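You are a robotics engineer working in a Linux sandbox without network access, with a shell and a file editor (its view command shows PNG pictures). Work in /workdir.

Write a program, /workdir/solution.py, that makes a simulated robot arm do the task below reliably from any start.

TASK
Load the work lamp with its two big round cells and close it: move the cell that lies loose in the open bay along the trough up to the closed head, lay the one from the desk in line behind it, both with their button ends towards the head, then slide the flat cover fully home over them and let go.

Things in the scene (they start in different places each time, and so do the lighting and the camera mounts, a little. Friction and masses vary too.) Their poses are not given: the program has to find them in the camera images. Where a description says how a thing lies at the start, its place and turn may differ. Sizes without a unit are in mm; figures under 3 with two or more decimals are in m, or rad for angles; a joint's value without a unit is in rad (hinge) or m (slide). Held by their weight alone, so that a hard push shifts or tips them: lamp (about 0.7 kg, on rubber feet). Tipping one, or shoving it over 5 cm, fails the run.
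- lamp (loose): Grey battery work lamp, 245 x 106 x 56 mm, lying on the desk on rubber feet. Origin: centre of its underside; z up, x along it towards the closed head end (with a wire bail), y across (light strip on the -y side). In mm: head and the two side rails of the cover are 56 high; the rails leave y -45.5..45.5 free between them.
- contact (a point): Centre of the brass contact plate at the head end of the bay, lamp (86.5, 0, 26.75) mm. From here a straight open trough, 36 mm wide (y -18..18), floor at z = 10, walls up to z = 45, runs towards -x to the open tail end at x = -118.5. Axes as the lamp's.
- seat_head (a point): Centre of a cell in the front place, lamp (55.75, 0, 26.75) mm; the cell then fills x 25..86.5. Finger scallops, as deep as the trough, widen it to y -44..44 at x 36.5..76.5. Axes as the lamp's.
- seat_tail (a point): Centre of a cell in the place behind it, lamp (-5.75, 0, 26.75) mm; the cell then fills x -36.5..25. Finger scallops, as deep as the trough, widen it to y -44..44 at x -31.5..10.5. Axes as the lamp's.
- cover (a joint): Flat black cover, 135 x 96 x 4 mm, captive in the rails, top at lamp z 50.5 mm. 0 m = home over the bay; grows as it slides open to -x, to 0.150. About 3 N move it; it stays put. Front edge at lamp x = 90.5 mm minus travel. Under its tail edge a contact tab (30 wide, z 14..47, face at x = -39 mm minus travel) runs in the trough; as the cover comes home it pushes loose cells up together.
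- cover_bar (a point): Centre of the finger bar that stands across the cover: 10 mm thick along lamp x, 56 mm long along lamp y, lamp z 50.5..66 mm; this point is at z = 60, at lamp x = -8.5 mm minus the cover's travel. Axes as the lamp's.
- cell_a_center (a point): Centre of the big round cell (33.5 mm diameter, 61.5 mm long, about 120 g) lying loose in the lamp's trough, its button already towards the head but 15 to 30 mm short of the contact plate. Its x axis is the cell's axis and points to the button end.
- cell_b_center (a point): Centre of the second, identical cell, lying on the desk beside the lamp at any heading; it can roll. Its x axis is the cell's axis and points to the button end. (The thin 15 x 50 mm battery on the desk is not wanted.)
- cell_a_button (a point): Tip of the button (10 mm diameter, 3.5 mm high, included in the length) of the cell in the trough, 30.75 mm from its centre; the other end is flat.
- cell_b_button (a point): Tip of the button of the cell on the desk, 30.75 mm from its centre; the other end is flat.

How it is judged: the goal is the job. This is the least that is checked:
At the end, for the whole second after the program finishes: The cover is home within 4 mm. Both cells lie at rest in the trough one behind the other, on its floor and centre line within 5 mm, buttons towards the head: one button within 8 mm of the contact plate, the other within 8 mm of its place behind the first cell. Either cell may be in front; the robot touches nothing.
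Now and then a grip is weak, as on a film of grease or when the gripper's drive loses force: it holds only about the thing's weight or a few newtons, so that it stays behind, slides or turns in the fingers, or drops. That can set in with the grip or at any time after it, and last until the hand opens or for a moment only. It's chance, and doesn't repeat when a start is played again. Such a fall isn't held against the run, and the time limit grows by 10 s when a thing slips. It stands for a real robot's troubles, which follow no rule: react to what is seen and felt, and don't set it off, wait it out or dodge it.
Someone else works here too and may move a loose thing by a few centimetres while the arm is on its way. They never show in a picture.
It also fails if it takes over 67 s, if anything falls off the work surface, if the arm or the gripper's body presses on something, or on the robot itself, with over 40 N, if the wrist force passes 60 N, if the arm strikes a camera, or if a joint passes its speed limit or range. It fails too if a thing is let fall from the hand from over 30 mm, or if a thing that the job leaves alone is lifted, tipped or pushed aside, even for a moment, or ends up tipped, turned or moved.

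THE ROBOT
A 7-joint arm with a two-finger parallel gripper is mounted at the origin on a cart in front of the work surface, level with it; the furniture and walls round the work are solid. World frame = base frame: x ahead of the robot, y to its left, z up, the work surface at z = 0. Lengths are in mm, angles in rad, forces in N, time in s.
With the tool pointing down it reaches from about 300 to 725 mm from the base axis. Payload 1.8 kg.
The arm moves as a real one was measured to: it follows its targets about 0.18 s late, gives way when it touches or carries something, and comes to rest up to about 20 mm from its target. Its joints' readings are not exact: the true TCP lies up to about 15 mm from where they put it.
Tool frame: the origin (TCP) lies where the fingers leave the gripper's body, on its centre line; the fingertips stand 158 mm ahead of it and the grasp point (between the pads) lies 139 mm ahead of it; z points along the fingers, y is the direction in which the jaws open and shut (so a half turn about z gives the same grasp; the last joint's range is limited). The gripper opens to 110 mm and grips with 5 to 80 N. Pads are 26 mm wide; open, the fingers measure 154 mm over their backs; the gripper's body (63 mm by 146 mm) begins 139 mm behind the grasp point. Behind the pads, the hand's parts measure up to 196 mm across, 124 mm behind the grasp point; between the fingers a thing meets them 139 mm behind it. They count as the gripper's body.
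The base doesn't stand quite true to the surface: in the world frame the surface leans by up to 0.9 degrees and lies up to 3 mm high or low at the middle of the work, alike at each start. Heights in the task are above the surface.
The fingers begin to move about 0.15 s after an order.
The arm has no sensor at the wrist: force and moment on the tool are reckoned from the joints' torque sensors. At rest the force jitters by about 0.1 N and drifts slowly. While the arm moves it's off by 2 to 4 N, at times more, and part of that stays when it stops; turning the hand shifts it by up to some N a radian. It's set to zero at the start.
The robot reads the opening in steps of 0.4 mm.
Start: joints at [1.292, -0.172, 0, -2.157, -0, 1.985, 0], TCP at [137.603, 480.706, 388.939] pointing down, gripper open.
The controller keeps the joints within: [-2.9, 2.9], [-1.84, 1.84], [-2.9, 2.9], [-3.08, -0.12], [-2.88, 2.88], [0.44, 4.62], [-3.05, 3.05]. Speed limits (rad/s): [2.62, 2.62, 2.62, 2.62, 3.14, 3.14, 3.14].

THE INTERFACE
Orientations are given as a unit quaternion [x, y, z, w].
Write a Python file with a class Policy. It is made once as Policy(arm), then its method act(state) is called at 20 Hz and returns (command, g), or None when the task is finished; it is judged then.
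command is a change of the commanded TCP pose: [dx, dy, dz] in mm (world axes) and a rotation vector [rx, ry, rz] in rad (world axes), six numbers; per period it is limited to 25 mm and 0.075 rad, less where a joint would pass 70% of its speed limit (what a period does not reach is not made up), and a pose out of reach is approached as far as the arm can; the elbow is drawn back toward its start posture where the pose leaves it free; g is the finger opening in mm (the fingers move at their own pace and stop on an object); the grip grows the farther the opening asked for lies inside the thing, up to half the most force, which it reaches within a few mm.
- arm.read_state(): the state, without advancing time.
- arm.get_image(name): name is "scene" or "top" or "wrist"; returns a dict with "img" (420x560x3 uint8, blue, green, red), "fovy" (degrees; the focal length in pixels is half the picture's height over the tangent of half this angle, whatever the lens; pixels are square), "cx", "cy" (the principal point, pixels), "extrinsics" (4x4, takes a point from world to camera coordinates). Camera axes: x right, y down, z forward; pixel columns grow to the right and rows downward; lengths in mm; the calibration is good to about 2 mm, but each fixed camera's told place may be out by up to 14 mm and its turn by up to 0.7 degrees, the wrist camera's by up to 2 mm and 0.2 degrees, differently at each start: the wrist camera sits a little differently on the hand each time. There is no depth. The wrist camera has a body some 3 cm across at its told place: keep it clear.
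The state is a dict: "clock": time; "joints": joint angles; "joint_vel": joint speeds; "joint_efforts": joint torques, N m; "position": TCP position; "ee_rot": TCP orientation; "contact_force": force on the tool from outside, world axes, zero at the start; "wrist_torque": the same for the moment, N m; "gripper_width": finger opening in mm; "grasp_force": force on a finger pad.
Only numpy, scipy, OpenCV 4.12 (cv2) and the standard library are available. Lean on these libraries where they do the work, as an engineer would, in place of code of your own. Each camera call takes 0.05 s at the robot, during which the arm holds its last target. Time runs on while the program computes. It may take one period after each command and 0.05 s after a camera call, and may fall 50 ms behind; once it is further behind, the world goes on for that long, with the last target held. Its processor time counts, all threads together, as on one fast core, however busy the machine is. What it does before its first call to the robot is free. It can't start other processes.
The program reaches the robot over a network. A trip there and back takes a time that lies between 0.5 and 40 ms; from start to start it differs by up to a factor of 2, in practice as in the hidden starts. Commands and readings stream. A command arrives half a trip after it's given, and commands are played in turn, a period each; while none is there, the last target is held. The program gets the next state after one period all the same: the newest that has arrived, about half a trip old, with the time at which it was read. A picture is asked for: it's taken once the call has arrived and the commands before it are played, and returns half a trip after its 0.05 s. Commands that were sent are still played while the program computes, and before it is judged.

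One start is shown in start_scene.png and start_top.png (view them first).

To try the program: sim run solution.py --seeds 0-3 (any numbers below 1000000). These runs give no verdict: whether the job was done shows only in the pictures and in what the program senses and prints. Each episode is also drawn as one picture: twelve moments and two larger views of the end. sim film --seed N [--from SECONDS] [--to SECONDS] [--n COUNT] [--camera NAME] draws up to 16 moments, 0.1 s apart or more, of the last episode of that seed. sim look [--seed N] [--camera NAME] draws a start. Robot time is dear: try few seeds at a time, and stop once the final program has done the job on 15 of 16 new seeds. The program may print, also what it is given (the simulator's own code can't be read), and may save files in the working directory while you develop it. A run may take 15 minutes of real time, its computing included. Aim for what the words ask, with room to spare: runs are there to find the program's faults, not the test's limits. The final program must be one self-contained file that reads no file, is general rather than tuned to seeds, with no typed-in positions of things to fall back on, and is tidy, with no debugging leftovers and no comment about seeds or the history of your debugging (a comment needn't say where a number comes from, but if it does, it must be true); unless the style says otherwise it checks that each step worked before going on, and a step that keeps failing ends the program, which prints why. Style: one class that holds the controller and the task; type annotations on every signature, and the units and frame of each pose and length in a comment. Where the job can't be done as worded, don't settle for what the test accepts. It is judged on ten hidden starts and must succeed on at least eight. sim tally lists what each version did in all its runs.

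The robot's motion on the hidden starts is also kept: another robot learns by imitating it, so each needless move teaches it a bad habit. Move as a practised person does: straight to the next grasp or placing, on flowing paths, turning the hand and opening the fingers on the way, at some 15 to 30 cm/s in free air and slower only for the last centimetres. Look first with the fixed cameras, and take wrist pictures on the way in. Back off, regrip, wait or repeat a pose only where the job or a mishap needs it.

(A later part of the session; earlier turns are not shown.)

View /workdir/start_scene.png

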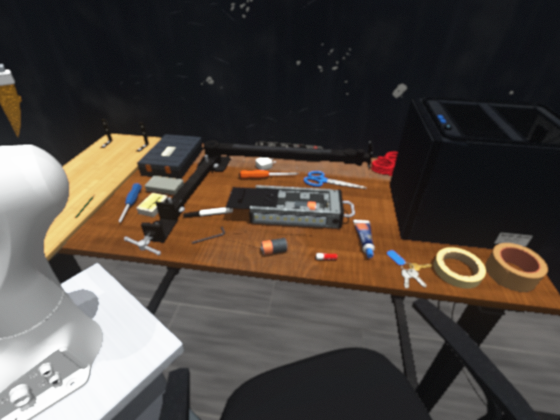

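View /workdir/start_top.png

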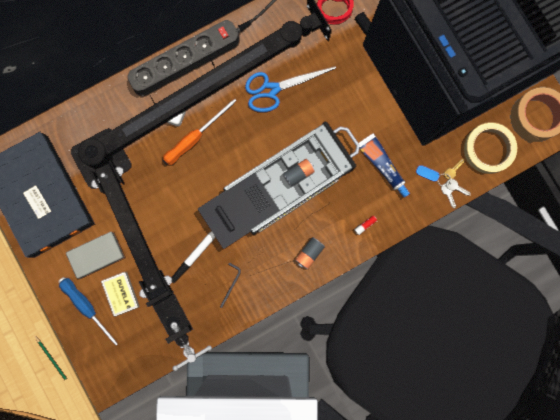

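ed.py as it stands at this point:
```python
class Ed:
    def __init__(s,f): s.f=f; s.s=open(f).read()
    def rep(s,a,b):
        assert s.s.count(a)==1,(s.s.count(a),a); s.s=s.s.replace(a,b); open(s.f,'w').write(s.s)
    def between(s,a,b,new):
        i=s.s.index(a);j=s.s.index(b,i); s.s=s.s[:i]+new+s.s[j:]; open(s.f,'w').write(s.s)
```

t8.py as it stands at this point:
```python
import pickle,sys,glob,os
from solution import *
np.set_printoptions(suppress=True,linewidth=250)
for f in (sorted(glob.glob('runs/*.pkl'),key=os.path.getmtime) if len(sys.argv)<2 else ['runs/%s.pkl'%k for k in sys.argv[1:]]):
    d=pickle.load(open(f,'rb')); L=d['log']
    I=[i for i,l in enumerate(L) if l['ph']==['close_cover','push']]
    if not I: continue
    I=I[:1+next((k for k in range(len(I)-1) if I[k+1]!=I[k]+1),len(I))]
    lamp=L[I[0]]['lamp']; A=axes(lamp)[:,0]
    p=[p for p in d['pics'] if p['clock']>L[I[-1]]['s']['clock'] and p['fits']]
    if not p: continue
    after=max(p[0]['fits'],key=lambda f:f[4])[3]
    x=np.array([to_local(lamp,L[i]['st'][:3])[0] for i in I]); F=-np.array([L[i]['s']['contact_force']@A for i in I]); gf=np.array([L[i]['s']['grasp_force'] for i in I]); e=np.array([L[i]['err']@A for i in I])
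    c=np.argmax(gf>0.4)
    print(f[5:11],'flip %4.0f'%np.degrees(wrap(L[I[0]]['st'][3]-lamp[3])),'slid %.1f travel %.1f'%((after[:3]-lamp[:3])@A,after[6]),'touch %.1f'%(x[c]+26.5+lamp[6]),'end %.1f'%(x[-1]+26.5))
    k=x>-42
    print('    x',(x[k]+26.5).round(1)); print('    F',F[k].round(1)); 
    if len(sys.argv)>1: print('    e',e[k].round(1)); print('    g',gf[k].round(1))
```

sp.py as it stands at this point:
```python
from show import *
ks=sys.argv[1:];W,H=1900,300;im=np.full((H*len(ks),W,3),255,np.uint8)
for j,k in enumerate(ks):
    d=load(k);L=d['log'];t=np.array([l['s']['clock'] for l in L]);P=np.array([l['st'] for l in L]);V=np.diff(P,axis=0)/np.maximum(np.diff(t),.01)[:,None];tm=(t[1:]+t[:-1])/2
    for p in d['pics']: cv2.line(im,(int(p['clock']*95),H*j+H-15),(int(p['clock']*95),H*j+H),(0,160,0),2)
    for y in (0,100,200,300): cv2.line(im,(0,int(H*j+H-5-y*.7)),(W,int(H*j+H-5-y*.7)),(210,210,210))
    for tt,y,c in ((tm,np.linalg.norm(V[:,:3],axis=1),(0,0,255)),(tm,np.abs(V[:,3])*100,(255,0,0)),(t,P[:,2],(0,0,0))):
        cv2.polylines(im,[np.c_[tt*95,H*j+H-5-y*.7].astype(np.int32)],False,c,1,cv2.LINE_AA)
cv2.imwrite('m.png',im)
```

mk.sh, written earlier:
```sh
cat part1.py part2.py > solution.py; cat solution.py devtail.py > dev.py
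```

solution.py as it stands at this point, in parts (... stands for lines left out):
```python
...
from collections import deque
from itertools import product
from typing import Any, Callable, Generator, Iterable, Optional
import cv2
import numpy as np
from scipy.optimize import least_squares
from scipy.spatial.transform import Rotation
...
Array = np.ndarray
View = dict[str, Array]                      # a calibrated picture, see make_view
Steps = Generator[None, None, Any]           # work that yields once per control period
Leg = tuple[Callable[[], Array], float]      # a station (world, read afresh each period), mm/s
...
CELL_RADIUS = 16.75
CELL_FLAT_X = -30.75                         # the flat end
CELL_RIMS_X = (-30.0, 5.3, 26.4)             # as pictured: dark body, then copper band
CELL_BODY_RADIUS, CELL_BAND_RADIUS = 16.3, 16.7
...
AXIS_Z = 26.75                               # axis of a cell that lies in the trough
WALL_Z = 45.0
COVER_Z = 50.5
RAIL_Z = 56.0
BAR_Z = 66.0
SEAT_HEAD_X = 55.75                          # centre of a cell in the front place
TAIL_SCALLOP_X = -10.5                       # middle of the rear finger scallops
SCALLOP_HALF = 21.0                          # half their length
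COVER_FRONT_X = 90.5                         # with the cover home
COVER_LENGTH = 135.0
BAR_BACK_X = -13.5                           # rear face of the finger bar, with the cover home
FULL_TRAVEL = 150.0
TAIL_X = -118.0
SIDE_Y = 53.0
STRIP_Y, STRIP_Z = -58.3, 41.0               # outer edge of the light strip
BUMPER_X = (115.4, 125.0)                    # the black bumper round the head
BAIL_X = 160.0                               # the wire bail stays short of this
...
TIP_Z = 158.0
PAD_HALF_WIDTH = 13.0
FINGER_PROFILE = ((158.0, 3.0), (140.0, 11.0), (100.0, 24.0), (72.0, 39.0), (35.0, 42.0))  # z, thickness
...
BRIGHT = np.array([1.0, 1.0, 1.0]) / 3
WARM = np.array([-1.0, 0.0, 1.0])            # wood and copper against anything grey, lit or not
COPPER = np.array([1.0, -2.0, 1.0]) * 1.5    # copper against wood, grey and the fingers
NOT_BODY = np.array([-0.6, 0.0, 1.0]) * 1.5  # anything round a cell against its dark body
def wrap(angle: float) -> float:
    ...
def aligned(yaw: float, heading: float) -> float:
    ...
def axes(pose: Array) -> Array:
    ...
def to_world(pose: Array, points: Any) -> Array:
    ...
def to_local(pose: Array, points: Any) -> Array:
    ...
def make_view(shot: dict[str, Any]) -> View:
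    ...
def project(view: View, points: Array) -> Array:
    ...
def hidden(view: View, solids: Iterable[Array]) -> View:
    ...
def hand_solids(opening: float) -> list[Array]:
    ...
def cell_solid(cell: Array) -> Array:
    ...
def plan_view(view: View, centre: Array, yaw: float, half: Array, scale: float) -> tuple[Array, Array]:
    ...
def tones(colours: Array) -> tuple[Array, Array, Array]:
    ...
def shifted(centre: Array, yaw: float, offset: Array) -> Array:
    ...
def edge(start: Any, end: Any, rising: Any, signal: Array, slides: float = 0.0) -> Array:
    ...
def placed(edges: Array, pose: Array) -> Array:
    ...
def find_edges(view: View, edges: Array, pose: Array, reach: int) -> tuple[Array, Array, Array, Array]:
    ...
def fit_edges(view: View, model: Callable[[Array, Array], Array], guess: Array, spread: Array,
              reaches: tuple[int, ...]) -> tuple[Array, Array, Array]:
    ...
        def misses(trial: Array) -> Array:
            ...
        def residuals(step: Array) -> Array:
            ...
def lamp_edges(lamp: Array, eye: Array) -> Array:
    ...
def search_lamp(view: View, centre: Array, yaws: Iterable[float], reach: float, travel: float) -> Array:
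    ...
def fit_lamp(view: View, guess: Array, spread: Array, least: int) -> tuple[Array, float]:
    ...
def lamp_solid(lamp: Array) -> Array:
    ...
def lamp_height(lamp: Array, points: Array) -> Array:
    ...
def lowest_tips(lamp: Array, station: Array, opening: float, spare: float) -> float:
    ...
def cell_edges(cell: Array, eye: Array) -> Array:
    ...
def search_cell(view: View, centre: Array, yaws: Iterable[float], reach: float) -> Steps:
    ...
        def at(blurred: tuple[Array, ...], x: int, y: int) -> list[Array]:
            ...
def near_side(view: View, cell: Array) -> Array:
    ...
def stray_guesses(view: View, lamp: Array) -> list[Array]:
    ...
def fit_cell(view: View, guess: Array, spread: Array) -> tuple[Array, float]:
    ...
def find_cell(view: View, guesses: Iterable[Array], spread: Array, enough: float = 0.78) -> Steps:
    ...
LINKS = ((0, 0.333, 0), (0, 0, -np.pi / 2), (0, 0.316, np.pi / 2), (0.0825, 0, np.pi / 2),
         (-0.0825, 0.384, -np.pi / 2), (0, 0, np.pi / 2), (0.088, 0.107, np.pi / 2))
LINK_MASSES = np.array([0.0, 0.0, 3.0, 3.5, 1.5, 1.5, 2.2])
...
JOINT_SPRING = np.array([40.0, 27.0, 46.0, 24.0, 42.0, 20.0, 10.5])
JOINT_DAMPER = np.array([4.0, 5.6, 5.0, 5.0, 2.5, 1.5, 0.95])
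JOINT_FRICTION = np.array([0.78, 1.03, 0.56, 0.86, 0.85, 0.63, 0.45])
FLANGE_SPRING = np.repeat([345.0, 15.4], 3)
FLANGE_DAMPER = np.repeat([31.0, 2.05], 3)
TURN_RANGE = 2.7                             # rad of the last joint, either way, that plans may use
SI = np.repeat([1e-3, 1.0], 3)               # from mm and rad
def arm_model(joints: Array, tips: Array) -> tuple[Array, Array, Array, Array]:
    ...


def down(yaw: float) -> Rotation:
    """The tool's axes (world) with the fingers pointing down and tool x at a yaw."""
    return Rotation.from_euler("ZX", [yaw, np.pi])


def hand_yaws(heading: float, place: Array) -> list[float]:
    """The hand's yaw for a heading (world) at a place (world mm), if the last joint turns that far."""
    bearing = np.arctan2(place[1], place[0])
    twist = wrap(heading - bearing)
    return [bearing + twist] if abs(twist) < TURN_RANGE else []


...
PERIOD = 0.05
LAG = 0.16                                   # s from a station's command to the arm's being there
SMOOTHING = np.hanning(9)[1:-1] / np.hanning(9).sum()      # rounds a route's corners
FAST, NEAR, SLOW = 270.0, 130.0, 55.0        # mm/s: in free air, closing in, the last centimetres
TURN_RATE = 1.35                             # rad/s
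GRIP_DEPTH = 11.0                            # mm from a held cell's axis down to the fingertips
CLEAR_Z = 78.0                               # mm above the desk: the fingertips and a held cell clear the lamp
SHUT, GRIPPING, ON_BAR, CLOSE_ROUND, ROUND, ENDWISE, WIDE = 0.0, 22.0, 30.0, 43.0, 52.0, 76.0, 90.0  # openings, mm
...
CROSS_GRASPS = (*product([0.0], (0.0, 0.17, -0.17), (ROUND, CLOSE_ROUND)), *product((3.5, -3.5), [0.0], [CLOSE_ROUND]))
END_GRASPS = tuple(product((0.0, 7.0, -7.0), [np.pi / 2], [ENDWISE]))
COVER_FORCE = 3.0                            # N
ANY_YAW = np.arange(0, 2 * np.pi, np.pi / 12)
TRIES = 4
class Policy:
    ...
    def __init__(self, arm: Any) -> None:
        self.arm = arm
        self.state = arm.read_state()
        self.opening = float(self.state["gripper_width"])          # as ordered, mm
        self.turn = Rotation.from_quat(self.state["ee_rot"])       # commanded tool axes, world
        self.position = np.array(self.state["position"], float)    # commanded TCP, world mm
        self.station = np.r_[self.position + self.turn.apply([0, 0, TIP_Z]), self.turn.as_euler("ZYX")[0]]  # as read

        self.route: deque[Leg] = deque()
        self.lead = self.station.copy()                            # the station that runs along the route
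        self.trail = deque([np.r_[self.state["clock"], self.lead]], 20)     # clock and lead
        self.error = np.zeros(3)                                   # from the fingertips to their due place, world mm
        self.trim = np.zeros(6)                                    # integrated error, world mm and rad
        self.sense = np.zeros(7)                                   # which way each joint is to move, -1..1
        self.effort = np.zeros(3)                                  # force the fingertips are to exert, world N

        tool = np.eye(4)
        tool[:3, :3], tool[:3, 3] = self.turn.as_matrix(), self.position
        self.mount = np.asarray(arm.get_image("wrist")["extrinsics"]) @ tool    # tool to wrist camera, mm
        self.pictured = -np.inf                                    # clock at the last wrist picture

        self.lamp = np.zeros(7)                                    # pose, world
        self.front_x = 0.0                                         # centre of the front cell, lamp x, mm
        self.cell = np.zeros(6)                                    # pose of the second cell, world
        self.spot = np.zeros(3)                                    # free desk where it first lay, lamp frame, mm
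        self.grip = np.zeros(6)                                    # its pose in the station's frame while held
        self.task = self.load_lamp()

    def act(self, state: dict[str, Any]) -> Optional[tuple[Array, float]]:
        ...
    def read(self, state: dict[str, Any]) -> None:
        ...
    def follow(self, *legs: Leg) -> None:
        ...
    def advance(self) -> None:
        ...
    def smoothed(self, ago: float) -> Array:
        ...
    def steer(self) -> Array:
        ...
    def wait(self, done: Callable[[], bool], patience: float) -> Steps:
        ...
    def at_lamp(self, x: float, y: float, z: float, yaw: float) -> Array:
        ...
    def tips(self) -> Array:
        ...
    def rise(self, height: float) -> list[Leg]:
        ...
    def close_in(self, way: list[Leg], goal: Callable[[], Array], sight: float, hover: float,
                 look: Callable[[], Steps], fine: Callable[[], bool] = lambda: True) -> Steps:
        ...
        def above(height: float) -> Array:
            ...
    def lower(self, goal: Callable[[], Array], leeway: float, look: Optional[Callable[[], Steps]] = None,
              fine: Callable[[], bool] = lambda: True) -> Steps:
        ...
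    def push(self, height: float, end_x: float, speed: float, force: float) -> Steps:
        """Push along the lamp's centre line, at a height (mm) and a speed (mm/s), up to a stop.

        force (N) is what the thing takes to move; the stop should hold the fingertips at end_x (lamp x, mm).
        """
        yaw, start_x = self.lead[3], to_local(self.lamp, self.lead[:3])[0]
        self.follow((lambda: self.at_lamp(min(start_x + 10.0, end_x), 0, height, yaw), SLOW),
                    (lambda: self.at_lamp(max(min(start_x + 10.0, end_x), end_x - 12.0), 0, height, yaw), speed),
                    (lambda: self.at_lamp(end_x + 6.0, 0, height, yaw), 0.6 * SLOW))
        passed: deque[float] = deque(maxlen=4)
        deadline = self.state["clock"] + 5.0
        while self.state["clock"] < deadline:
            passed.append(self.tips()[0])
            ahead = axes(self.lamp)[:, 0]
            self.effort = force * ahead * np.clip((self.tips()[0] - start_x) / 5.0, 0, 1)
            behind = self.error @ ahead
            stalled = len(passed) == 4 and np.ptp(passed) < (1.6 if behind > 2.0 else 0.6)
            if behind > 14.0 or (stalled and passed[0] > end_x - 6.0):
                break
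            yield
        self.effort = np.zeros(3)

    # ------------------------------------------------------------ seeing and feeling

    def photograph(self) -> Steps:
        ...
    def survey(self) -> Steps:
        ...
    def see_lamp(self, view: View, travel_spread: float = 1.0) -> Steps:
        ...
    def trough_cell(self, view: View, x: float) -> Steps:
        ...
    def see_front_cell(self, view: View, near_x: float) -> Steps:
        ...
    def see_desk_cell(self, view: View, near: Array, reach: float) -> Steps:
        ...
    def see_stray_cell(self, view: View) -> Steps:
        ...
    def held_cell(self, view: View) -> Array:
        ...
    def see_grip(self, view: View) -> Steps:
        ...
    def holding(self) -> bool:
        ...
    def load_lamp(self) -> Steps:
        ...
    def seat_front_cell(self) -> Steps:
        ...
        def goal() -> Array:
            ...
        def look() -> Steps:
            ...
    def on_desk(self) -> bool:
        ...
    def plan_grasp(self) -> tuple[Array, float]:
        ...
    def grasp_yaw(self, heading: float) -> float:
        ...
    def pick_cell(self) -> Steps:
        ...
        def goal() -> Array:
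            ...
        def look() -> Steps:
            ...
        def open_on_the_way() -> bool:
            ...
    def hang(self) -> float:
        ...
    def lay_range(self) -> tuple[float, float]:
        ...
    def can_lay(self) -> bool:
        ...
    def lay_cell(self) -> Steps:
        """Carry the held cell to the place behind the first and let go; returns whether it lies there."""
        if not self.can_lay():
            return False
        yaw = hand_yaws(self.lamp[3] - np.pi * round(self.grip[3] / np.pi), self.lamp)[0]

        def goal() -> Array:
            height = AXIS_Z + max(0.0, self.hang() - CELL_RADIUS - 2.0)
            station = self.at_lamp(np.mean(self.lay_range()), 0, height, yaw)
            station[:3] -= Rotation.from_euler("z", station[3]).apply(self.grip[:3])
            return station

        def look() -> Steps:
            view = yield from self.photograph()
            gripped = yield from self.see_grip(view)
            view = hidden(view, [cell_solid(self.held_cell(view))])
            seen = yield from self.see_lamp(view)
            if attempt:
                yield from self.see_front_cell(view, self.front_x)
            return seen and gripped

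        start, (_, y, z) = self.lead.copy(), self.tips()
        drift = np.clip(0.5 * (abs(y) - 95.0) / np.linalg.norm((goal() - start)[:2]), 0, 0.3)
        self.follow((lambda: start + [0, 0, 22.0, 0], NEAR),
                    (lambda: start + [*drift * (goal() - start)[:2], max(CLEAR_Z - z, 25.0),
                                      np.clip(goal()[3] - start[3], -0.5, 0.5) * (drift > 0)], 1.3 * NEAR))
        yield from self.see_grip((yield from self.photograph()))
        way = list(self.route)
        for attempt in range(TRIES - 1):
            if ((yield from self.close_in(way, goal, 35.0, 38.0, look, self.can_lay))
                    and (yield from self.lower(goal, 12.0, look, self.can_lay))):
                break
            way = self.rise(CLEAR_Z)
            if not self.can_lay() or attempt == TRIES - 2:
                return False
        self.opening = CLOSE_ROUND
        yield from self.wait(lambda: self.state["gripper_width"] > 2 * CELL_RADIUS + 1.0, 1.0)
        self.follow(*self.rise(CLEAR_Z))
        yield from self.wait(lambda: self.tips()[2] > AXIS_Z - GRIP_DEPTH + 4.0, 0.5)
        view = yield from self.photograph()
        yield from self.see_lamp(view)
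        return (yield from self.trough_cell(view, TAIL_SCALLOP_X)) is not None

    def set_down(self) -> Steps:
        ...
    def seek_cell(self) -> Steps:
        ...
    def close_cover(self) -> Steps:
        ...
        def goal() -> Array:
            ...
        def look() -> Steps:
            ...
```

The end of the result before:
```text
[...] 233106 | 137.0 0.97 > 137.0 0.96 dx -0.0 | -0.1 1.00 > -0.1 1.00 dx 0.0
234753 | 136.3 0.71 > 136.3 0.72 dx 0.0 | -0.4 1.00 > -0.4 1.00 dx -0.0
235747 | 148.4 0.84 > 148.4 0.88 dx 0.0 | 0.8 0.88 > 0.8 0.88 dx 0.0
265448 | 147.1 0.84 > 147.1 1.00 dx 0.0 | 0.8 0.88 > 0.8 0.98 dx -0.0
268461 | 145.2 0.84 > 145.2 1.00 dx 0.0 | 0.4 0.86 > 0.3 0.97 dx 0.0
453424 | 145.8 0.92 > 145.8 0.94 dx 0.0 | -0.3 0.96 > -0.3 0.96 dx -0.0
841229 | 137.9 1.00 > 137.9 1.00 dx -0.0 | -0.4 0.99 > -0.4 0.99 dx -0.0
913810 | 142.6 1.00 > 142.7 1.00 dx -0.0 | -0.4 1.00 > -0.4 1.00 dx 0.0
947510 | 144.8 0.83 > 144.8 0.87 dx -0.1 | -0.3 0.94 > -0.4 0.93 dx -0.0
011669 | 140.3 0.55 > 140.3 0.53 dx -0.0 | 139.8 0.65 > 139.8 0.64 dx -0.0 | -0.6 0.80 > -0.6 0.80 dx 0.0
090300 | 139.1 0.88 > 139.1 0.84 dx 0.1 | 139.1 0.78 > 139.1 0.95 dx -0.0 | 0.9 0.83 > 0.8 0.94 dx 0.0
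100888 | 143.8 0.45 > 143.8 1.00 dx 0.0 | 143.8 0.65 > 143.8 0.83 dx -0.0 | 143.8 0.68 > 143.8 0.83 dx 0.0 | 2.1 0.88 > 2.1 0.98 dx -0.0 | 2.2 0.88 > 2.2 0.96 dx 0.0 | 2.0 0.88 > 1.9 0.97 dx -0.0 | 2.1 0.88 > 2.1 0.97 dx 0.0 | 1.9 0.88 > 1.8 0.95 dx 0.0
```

```bash
cd /workdir && python3 - <<'EOF'
from ed import Ed
e=Ed('part2.py')
e.between('def hand_yaws','    bearing','''def hand_yaws(heading: float, place: Array, turn_range: float = TURN_RANGE) -> list[float]:
    """The hand's yaw for a heading (world) at a place (world mm), if that keeps the last joint in a range."""
''')
e.rep("< TURN_RANGE else","<= turn_range else")
e=Ed('part3.py')
e.rep("np.pi * round(self.grip[3] / np.pi), self.lamp)[0]","np.pi * round(self.grip[3] / np.pi), self.lamp, np.pi)[0]")
e.between('        for attempt in range(TRIES - 1):','        self.opening = CLOSE_ROUND\n        yield from self.wait(lambda: self.state["gripper_width"] > 2 *','''        for attempt in range(TRIES):
            if (self.can_lay() and (yield from self.close_in(way, goal, 35.0, 38.0, look, self.can_lay))
                    and (yield from self.lower(goal, 12.0, look, self.can_lay))):
                break
            way = self.rise(CLEAR_Z)
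        else:
            return False
''')
EOF
sh mk.sh; awk 'length>120{print FILENAME": "FNR": "length": "$0}' part?.py; python3 - <<'EOF'
import re,ast
s=open('/workdir/solution.py').read(); t=ast.parse(s)
names=set(re.findall(r'\b[A-Z][A-Z_]+\b',s))|{n.name for n in ast.walk(t) if isinstance(n,ast.FunctionDef)}
print([n for n in names if len(re.findall(r'\b'+n+r'\b',s))<2])
for n in ast.walk(t):
    if isinstance(n,ast.FunctionDef) and (n.returns is None or any(a.annotation is None and a.arg!='self' for a in n.args.args)): print('ann',n.name)
EOF
python3 -m pyflakes solution.py 2>&1 | head; sim run dev.py --seeds 16,18,19 2>&1 | tail -20
```

```text
part3.py: 174: 134:             if aside < sight and abs(twist) < 0.6 and self.state["clock"] > self.pictured + (0.35 if near and not confirmed else 0.7):
part3.py: 245: 121:         return hidden(view, [solid @ tool[:3, :3].T + tool[:3, 3] for width in openings for solid in hand_solids(width)])
part3.py: 311: 121:         cell = None if self.on_desk() else (yield from find_cell(view, [self.cell], np.array([6, 6, 6, 0.2, 0.1, 0.01])))
part3.py: 549: 121:             yield from self.wait(lambda: self.tips()[2] > height - 8.0 and self.state["gripper_width"] > WIDE - 3.0, 2.0)
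part3.py: 558: 121:                 if not ((yield from self.see_desk_cell(view, (self.station if last is None else last)[:3], 1.2 * height))
['act', 'CC_STAT_AREA', '__init__', 'MORPH_OPEN', 'ZX']
seed 16: ran (17.29 s, 0.12 s of it while the program computed)
  peaks (forces smoothed over 0.04 s; joint_speed as a share of its limit): {'wrist_N': 7.11, 'joint_speed': 0.5}
  printed:
    LOG 230448 survey@0.1 seat_front_cell@0.4 pick_cell@5.7 lay_cell@8.3 close_cover@11.6 front 55.6 travel 1.6
      |y| in lamp 1.8  min z 5.4  cover z 54.5..55.8 stall -27.0  grip [ 0.84  0.46 13.    0.02] F 40  flip-end -180 pics 14 cpu 0.035 q7 1.98
seed 18: ran (18.72 s, 0.1 s of it while the program computed)
  peaks (forces smoothed over 0.04 s; joint_speed as a share of its limit): {'wrist_N': 3.7, 'joint_speed': 0.45}
  printed:
    LOG 237973 survey@0.1 seat_front_cell@0.3 pick_cell@5.6 lay_cell@9.0 close_cover@12.6 front 55.7 travel -0.5
      |y| in lamp 2.4  min z 5.0  cover z 54.4..56.2 stall -21.3  grip [ 0.11 -0.32 10.9   0.05] F 40  flip-end 0 pics 14 cpu 0.045 q7 1.50
seed 19: ran (17.51 s, 0.12 s of it while the program computed)
  peaks (forces smoothed over 0.04 s; joint_speed as a share of its limit): {'wrist_N': 3.53, 'joint_speed': 0.39}
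  printed:
    LOG 237271 survey@0.1 seat_front_cell@0.4 pick_cell@5.7 lay_cell@8.0 close_cover@11.0 front 55.5 travel 0.2
      |y| in lamp 2.0  min z 4.1  cover z 54.5..56.9 stall -21.1  grip [-2.020e+00  1.020e+00  1.075e+01  1.000e-02] F 40  flip-end 0 pics 14 cpu 0.035 q7 1.50
seed 16 drawn, picture: /workdir/pics/film_41_16.png
seed 18 drawn, picture: /workdir/pics/film_41_18.png
seed 19 drawn, picture: /workdir/pics/film_41_19.png
3 run
```

```bash
cd /workdir && python3 t8.py 230448 237973 237271; python3 sp.py 230448 237973 237271
```

View /workdir/m.png

```text
230448 flip -180 slid 6.9 travel 1.6 touch -3.0 end -0.5
    x [-13.4  -9.9  -7.2  -5.2  -3.6  -2.4  -1.5  -1.   -0.5]
    F [2.5 3.  3.5 2.5 2.2 2.5 2.9 3.7 4. ]
    e [-0.9 -1.1 -1.4 -1.6 -1.4 -1.1 -0.3  0.8  2. ]
    g [1.4 1.4 1.3 1.4 1.5 1.4 1.6 1.9 1.9]
237973 flip    0 slid 4.8 travel -0.5 touch 7.4 end 5.2
    x [-12.1  -9.   -6.6  -4.8  -3.3  -1.9  -0.6   0.7   1.9   3.2   4.2   4.9   5.2   5.2]
    F [ 0.1 -0.1  0.2  0.4  0.6  0.4  1.   0.5  0.4  0.8  0.3  0.5  0.9  0.6]
    e [-1.  -1.1 -1.3 -1.4 -1.3 -1.  -0.6 -0.2  0.1  0.3  0.5  0.5  0.7  0.8]
    g [1.4 1.3 1.3 1.3 1.3 1.3 1.3 1.3 1.3 1.3 1.4 1.4 1.7 1.6]
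237271 flip   -0 slid 7.1 travel 0.2 touch 9.0 end 5.4
    x [-12.3  -9.3  -7.1  -5.3  -3.7  -2.2  -0.8   0.6   1.9   3.    3.9   4.6   5.1   5.3   5.4]
    F [1.4 1.5 1.9 0.8 1.2 1.1 1.2 1.7 1.  1.9 2.4 3.1 2.9 2.8 2.6]
    e [-0.9 -0.9 -0.9 -1.  -0.9 -0.7 -0.4 -0.2  0.1  0.4  0.7  0.8  0.7  0.7  0.6]
    g [1.4 1.3 1.3 1.3 1.3 1.3 1.3 1.3 1.3 1.5 1.4 1.4 1.4 1.4 1.4]
```

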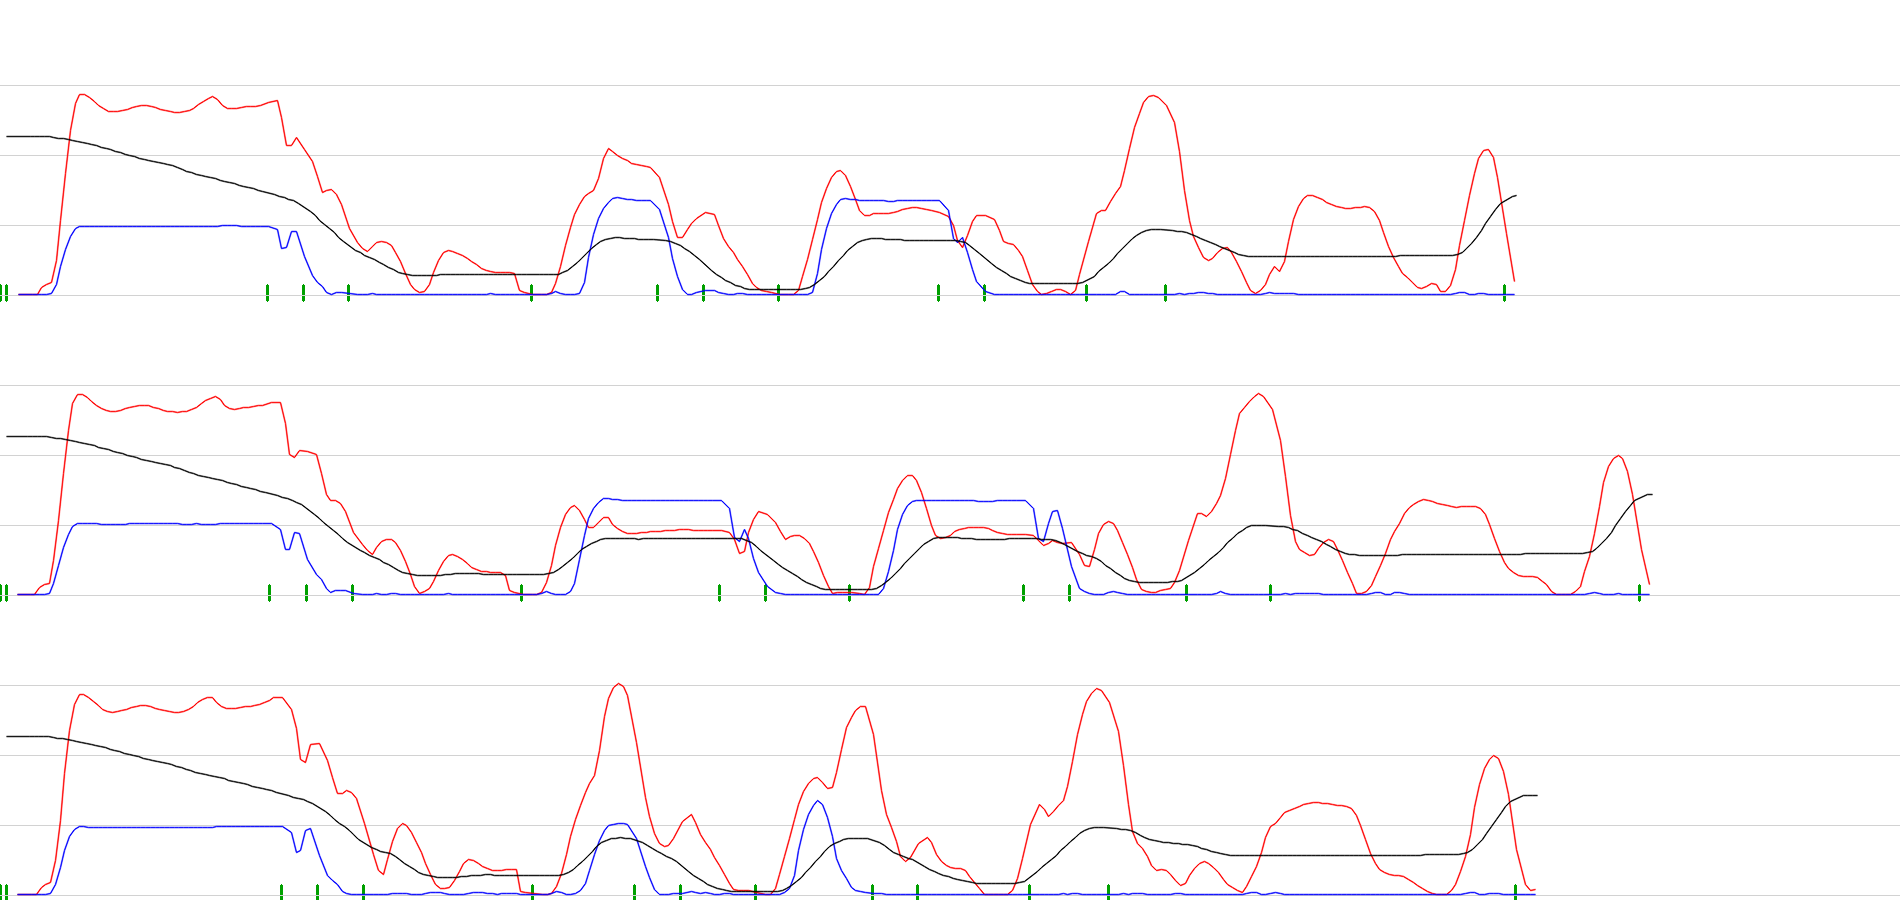

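```bash
cd /workdir && python3 - <<'EOF'
from ed import Ed
e=Ed('part3.py')
e.rep("end_x + 6.0","end_x + 11.0")
e.rep('''            yield
        self.effort = np.zeros(3)
''','''            yield
        self.effort = np.zeros(3)
        self.lead = self.at_lamp(self.tips()[0], 0, height, yaw)   # stop leaning on it at once
        self.trail.clear()
        self.trail.append(np.r_[self.state["clock"], self.lead])
''')
e.rep('''            if aside < sight and abs(twist) < 0.6 and self.state["clock"] > self.pictured + (0.35 if near and not confirmed else 0.7):
''','''            pause = 0.35 if near and not confirmed else 0.7        # s between pictures
            if aside < sight and abs(twist) < 0.6 and self.state["clock"] > self.pictured + pause:
''')
e.rep('''        return hidden(view, [solid @ tool[:3, :3].T + tool[:3, 3] for width in openings for solid in hand_solids(width)])
''','''        solids = [solid for width in openings for solid in hand_solids(width)]
        return hidden(view, [solid @ tool[:3, :3].T + tool[:3, 3] for solid in solids])
''')
e.rep('''        cell = None if self.on_desk() else (yield from find_cell(view, [self.cell], np.array([6, 6, 6, 0.2, 0.1, 0.01])))
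''','''        cell = yield from find_cell(view, [] if self.on_desk() else [self.cell], np.array([6, 6, 6, 0.2, 0.1, 0.01]))
''')
e.rep('''            yield from self.wait(lambda: self.tips()[2] > height - 8.0 and self.state["gripper_width"] > WIDE - 3.0, 2.0)
''','''            yield from self.wait(lambda: self.tips()[2] > height - 8.0 and self.state["gripper_width"] > WIDE - 3, 2.0)
''')
e.rep('''                if not ((yield from self.see_desk_cell(view, (self.station if last is None else last)[:3], 1.2 * height))
''','''                near = (self.station if last is None else last)[:3]
                if not ((yield from self.see_desk_cell(view, near, 1.2 * height))
''')
EOF
sh mk.sh; awk 'length>120' solution.py; sim run dev.py --seeds 16,19 | tee o.txt; ids=$(grep LOG o.txt | awk '{print $2}'); python3 t8.py $ids; python3 show.py $(echo $ids | cut -d' ' -f1) t 4.6 6.4;  python3 show.py $(echo $ids | cut -d' ' -f1) t 15.5 19
```

```text
seed 16: ran (17.97 s, 0.11 s of it while the program computed)
  peaks (forces smoothed over 0.04 s; joint_speed as a share of its limit): {'wrist_N': 7.07, 'joint_speed': 0.51}
  printed:
    LOG 295731 survey@0.1 seat_front_cell@0.3 pick_cell@5.7 lay_cell@8.3 close_cover@11.6 front 55.7 travel 2.0
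      |y| in lamp 4.2  min z 5.4  cover z 54.5..55.8 stall -15.7  grip [9.4e-01 5.0e-01 1.3e+01 1.0e-02] F 40  flip-end -180 pics 14 cpu 0.034 q7 2.00
seed 19: ran (17.82 s, 0.11 s of it while the program computed)
  peaks (forces smoothed over 0.04 s; joint_speed as a share of its limit): {'wrist_N': 4.61, 'joint_speed': 0.39}
  printed:
    LOG 300011 survey@0.1 seat_front_cell@0.3 pick_cell@6.1 lay_cell@8.4 close_cover@11.3 front 55.7 travel -0.3
      |y| in lamp 3.9  min z 4.0  cover z 54.7..57.0 stall -20.0  grip [-1.680e+00  1.020e+00  1.092e+01  1.000e-02] F 40  flip-end 0 pics 15 cpu 0.027 q7 1.51
seed 16 drawn, picture: /workdir/pics/film_43_16.png
seed 19 drawn, picture: /workdir/pics/film_43_19.png
2 run
295731 flip -180 slid 16.0 travel 2.0 touch -2.9 end 10.8
    x [-13.4  -9.9  -7.2  -5.2  -3.7  -2.4  -1.5  -0.9  -0.5   0.3   1.5   2.9   4.6   6.3   7.9   9.1  10.   10.5  10.8  10.8]
    F [2.7 3.2 2.9 1.9 2.4 1.8 2.9 4.  4.2 3.7 3.8 4.3 3.7 3.4 2.4 3.6 3.  2.8 2.9 2.8]
    e [-0.9 -1.1 -1.4 -1.6 -1.4 -1.  -0.3  0.8  2.   2.9  3.4  3.5  3.3  2.9  2.3  1.6  0.9  0.5  0.2  0.2]
    g [1.4 1.4 1.3 1.4 1.4 1.4 1.7 2.  1.9 1.9 2.  1.9 1.9 1.9 1.8 1.8 1.8 1.7 1.7 1.6]
300011 flip   -0 slid 7.6 travel -0.3 touch 8.9 end 6.5
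    x [-11.8  -8.9  -6.8  -5.1  -3.5  -2.1  -0.7   0.8   2.2   3.7   5.2   6.4   6.5]
    F [0.3 1.2 2.5 2.7 3.3 3.1 2.6 1.7 1.7 1.6 2.4 3.7 2.9]
    e [-0.9 -0.9 -1.  -1.  -0.9 -0.7 -0.4 -0.2 -0.   0.1  0.4  0.7  2.1]
    g [1.4 1.3 1.3 1.3 1.3 1.3 1.3 1.3 1.3 1.5 1.5 2.8 2.2]
 4.67 seat_front_cell/push       [-18.7  -0.2  26.7]    0.0 e [0.5 0.2 0. ] tr [-2.6  1.3  2.6] F [-5.7 -2.4  0.3] w 0.4 0
 4.83 seat_front_cell/push       [-9.6  1.  27.5]    0.1 e [-0.2 -1.  -0.7] tr [-2.6  1.2  2.5] F [-6.5 -0.9 -0.2] w 0.4 0
 4.97 seat_front_cell/push       [-1.8  0.9 26.9]    0.1 e [-0.2 -0.9 -0.2] tr [-2.7  1.   2.4] F [-6.2 -1.9  0.5] w 0.4 0
 5.12 seat_front_cell/push       [ 3.9  0.7 26.3]    0.1 e [-0.  -0.7  0.4] tr [-2.7  0.8  2.5] F [-8.1 -0.7  0.2] w 0.4 0
 5.28 seat_front_cell/push       [ 8.8  0.6 26.2]   -0.0 e [ 0.1 -0.6  0.6] tr [-2.7  0.7  2.6] F [-7.8  0.1  1.4] w 0.4 0
 5.42 seat_front_cell/push       [13.6  0.5 26.2]    0.0 e [ 0.3 -0.5  0.5] tr [-2.6  0.5  2.7] F [-9.6  0.1  2.5] w 0.4 2
 5.66 seat_front_cell/photograph [13.7  0.6 26.3]    0.1 e [-0.1 -0.6  0.5] tr [-2.2  0.5  2.8] F [-10.1   0.2   1.8] w 0.4 2
 5.81 pick_cell/close_in         [13.6  1.5 26.8]    0.1 e [ 0.2 -1.1  0.6] tr [-2.2  0.3  2.9] F [-7.6 -0.4  1. ] w 0.4 1
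 5.96 pick_cell/close_in         [13.5  3.1 31.3]    0.4 e [-2.  -2.7  0.9] tr [-2.3  0.1  3. ] F [-6.4 -0.8 -0.6] w 0.4 0
 6.11 pick_cell/close_in         [11.2  3.8 47. ]    0.3 e [-2.7 -3.4  1. ] tr [-2.5 -0.3  3.1] F [-7.5 -0.6 -0.2] w 0.4 0
 6.26 pick_cell/close_in         [11.5 -5.4 66.3]    3.4 e [-1.6 -1.  -0.2] tr [-2.6 -0.3  3.1] F [-7.3 -0.   1.3] w 0.4 0
cpu [0.018, 0.019, 0.02, 0.02, 0.024, 0.034, 0.044, 0.153]
15.53 close_cover/push           [-15.7   0.5  55. ]  180.0 e [ 0.2 -0.5  0.5] tr [1.5 4.  5.6] F [-2.9  0.9 -3. ] w 29.9 2
15.68 close_cover/wait           [-15.7   0.5  55. ]  180.0 e [ 0.  -0.5  0.5] tr [1.5 3.9 5.7] F [-2.8  1.1 -2.6] w 29.9 2
15.82 close_cover/wait           [-15.9   0.6  55. ]  180.0 e [ 0.3 -0.6  0.5] tr [1.6 3.8 5.8] F [-1.1  0.5 -1.2] w 29.9 1
15.97 close_cover/wait           [-16.6   1.   58.6] -179.9 e [-0.6 -1.  -0.1] tr [1.5 3.7 5.8] F [ 1.8  1.1 -2.2] w 29.9 0
16.12 close_cover/wait           [-20.    1.2  78. ] -179.7 e [-1.8 -1.2 -1.8] tr [1.5 3.6 5.7] F [-1.1  2.1 -1.5] w 29.9 0
16.27 close_cover/wait           [-22.7   2.8 107.7] -179.8 e [-2.1 -2.8 -3.4] tr [1.3 3.4 5.5] F [ 1.3  1.9 -0.5] w 32.9 0
16.50 close_cover/photograph     [-25.1   3.4 138.8] -179.8 e [-2.3 -3.4 -1.7] tr [0.8 2.7 4.9] F [-0.6  1.8  0.5] w 88.1 0
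16.65                            [-42.1   1.2 138.9] -179.7 e [-2.1 -2.4 -0.4] tr [0.4 2.3 4.7] F [ 0.6  1.7 -0.8] w 90.0 0
cpu [0.018, 0.019, 0.02, 0.02, 0.024, 0.034, 0.044, 0.153]
```

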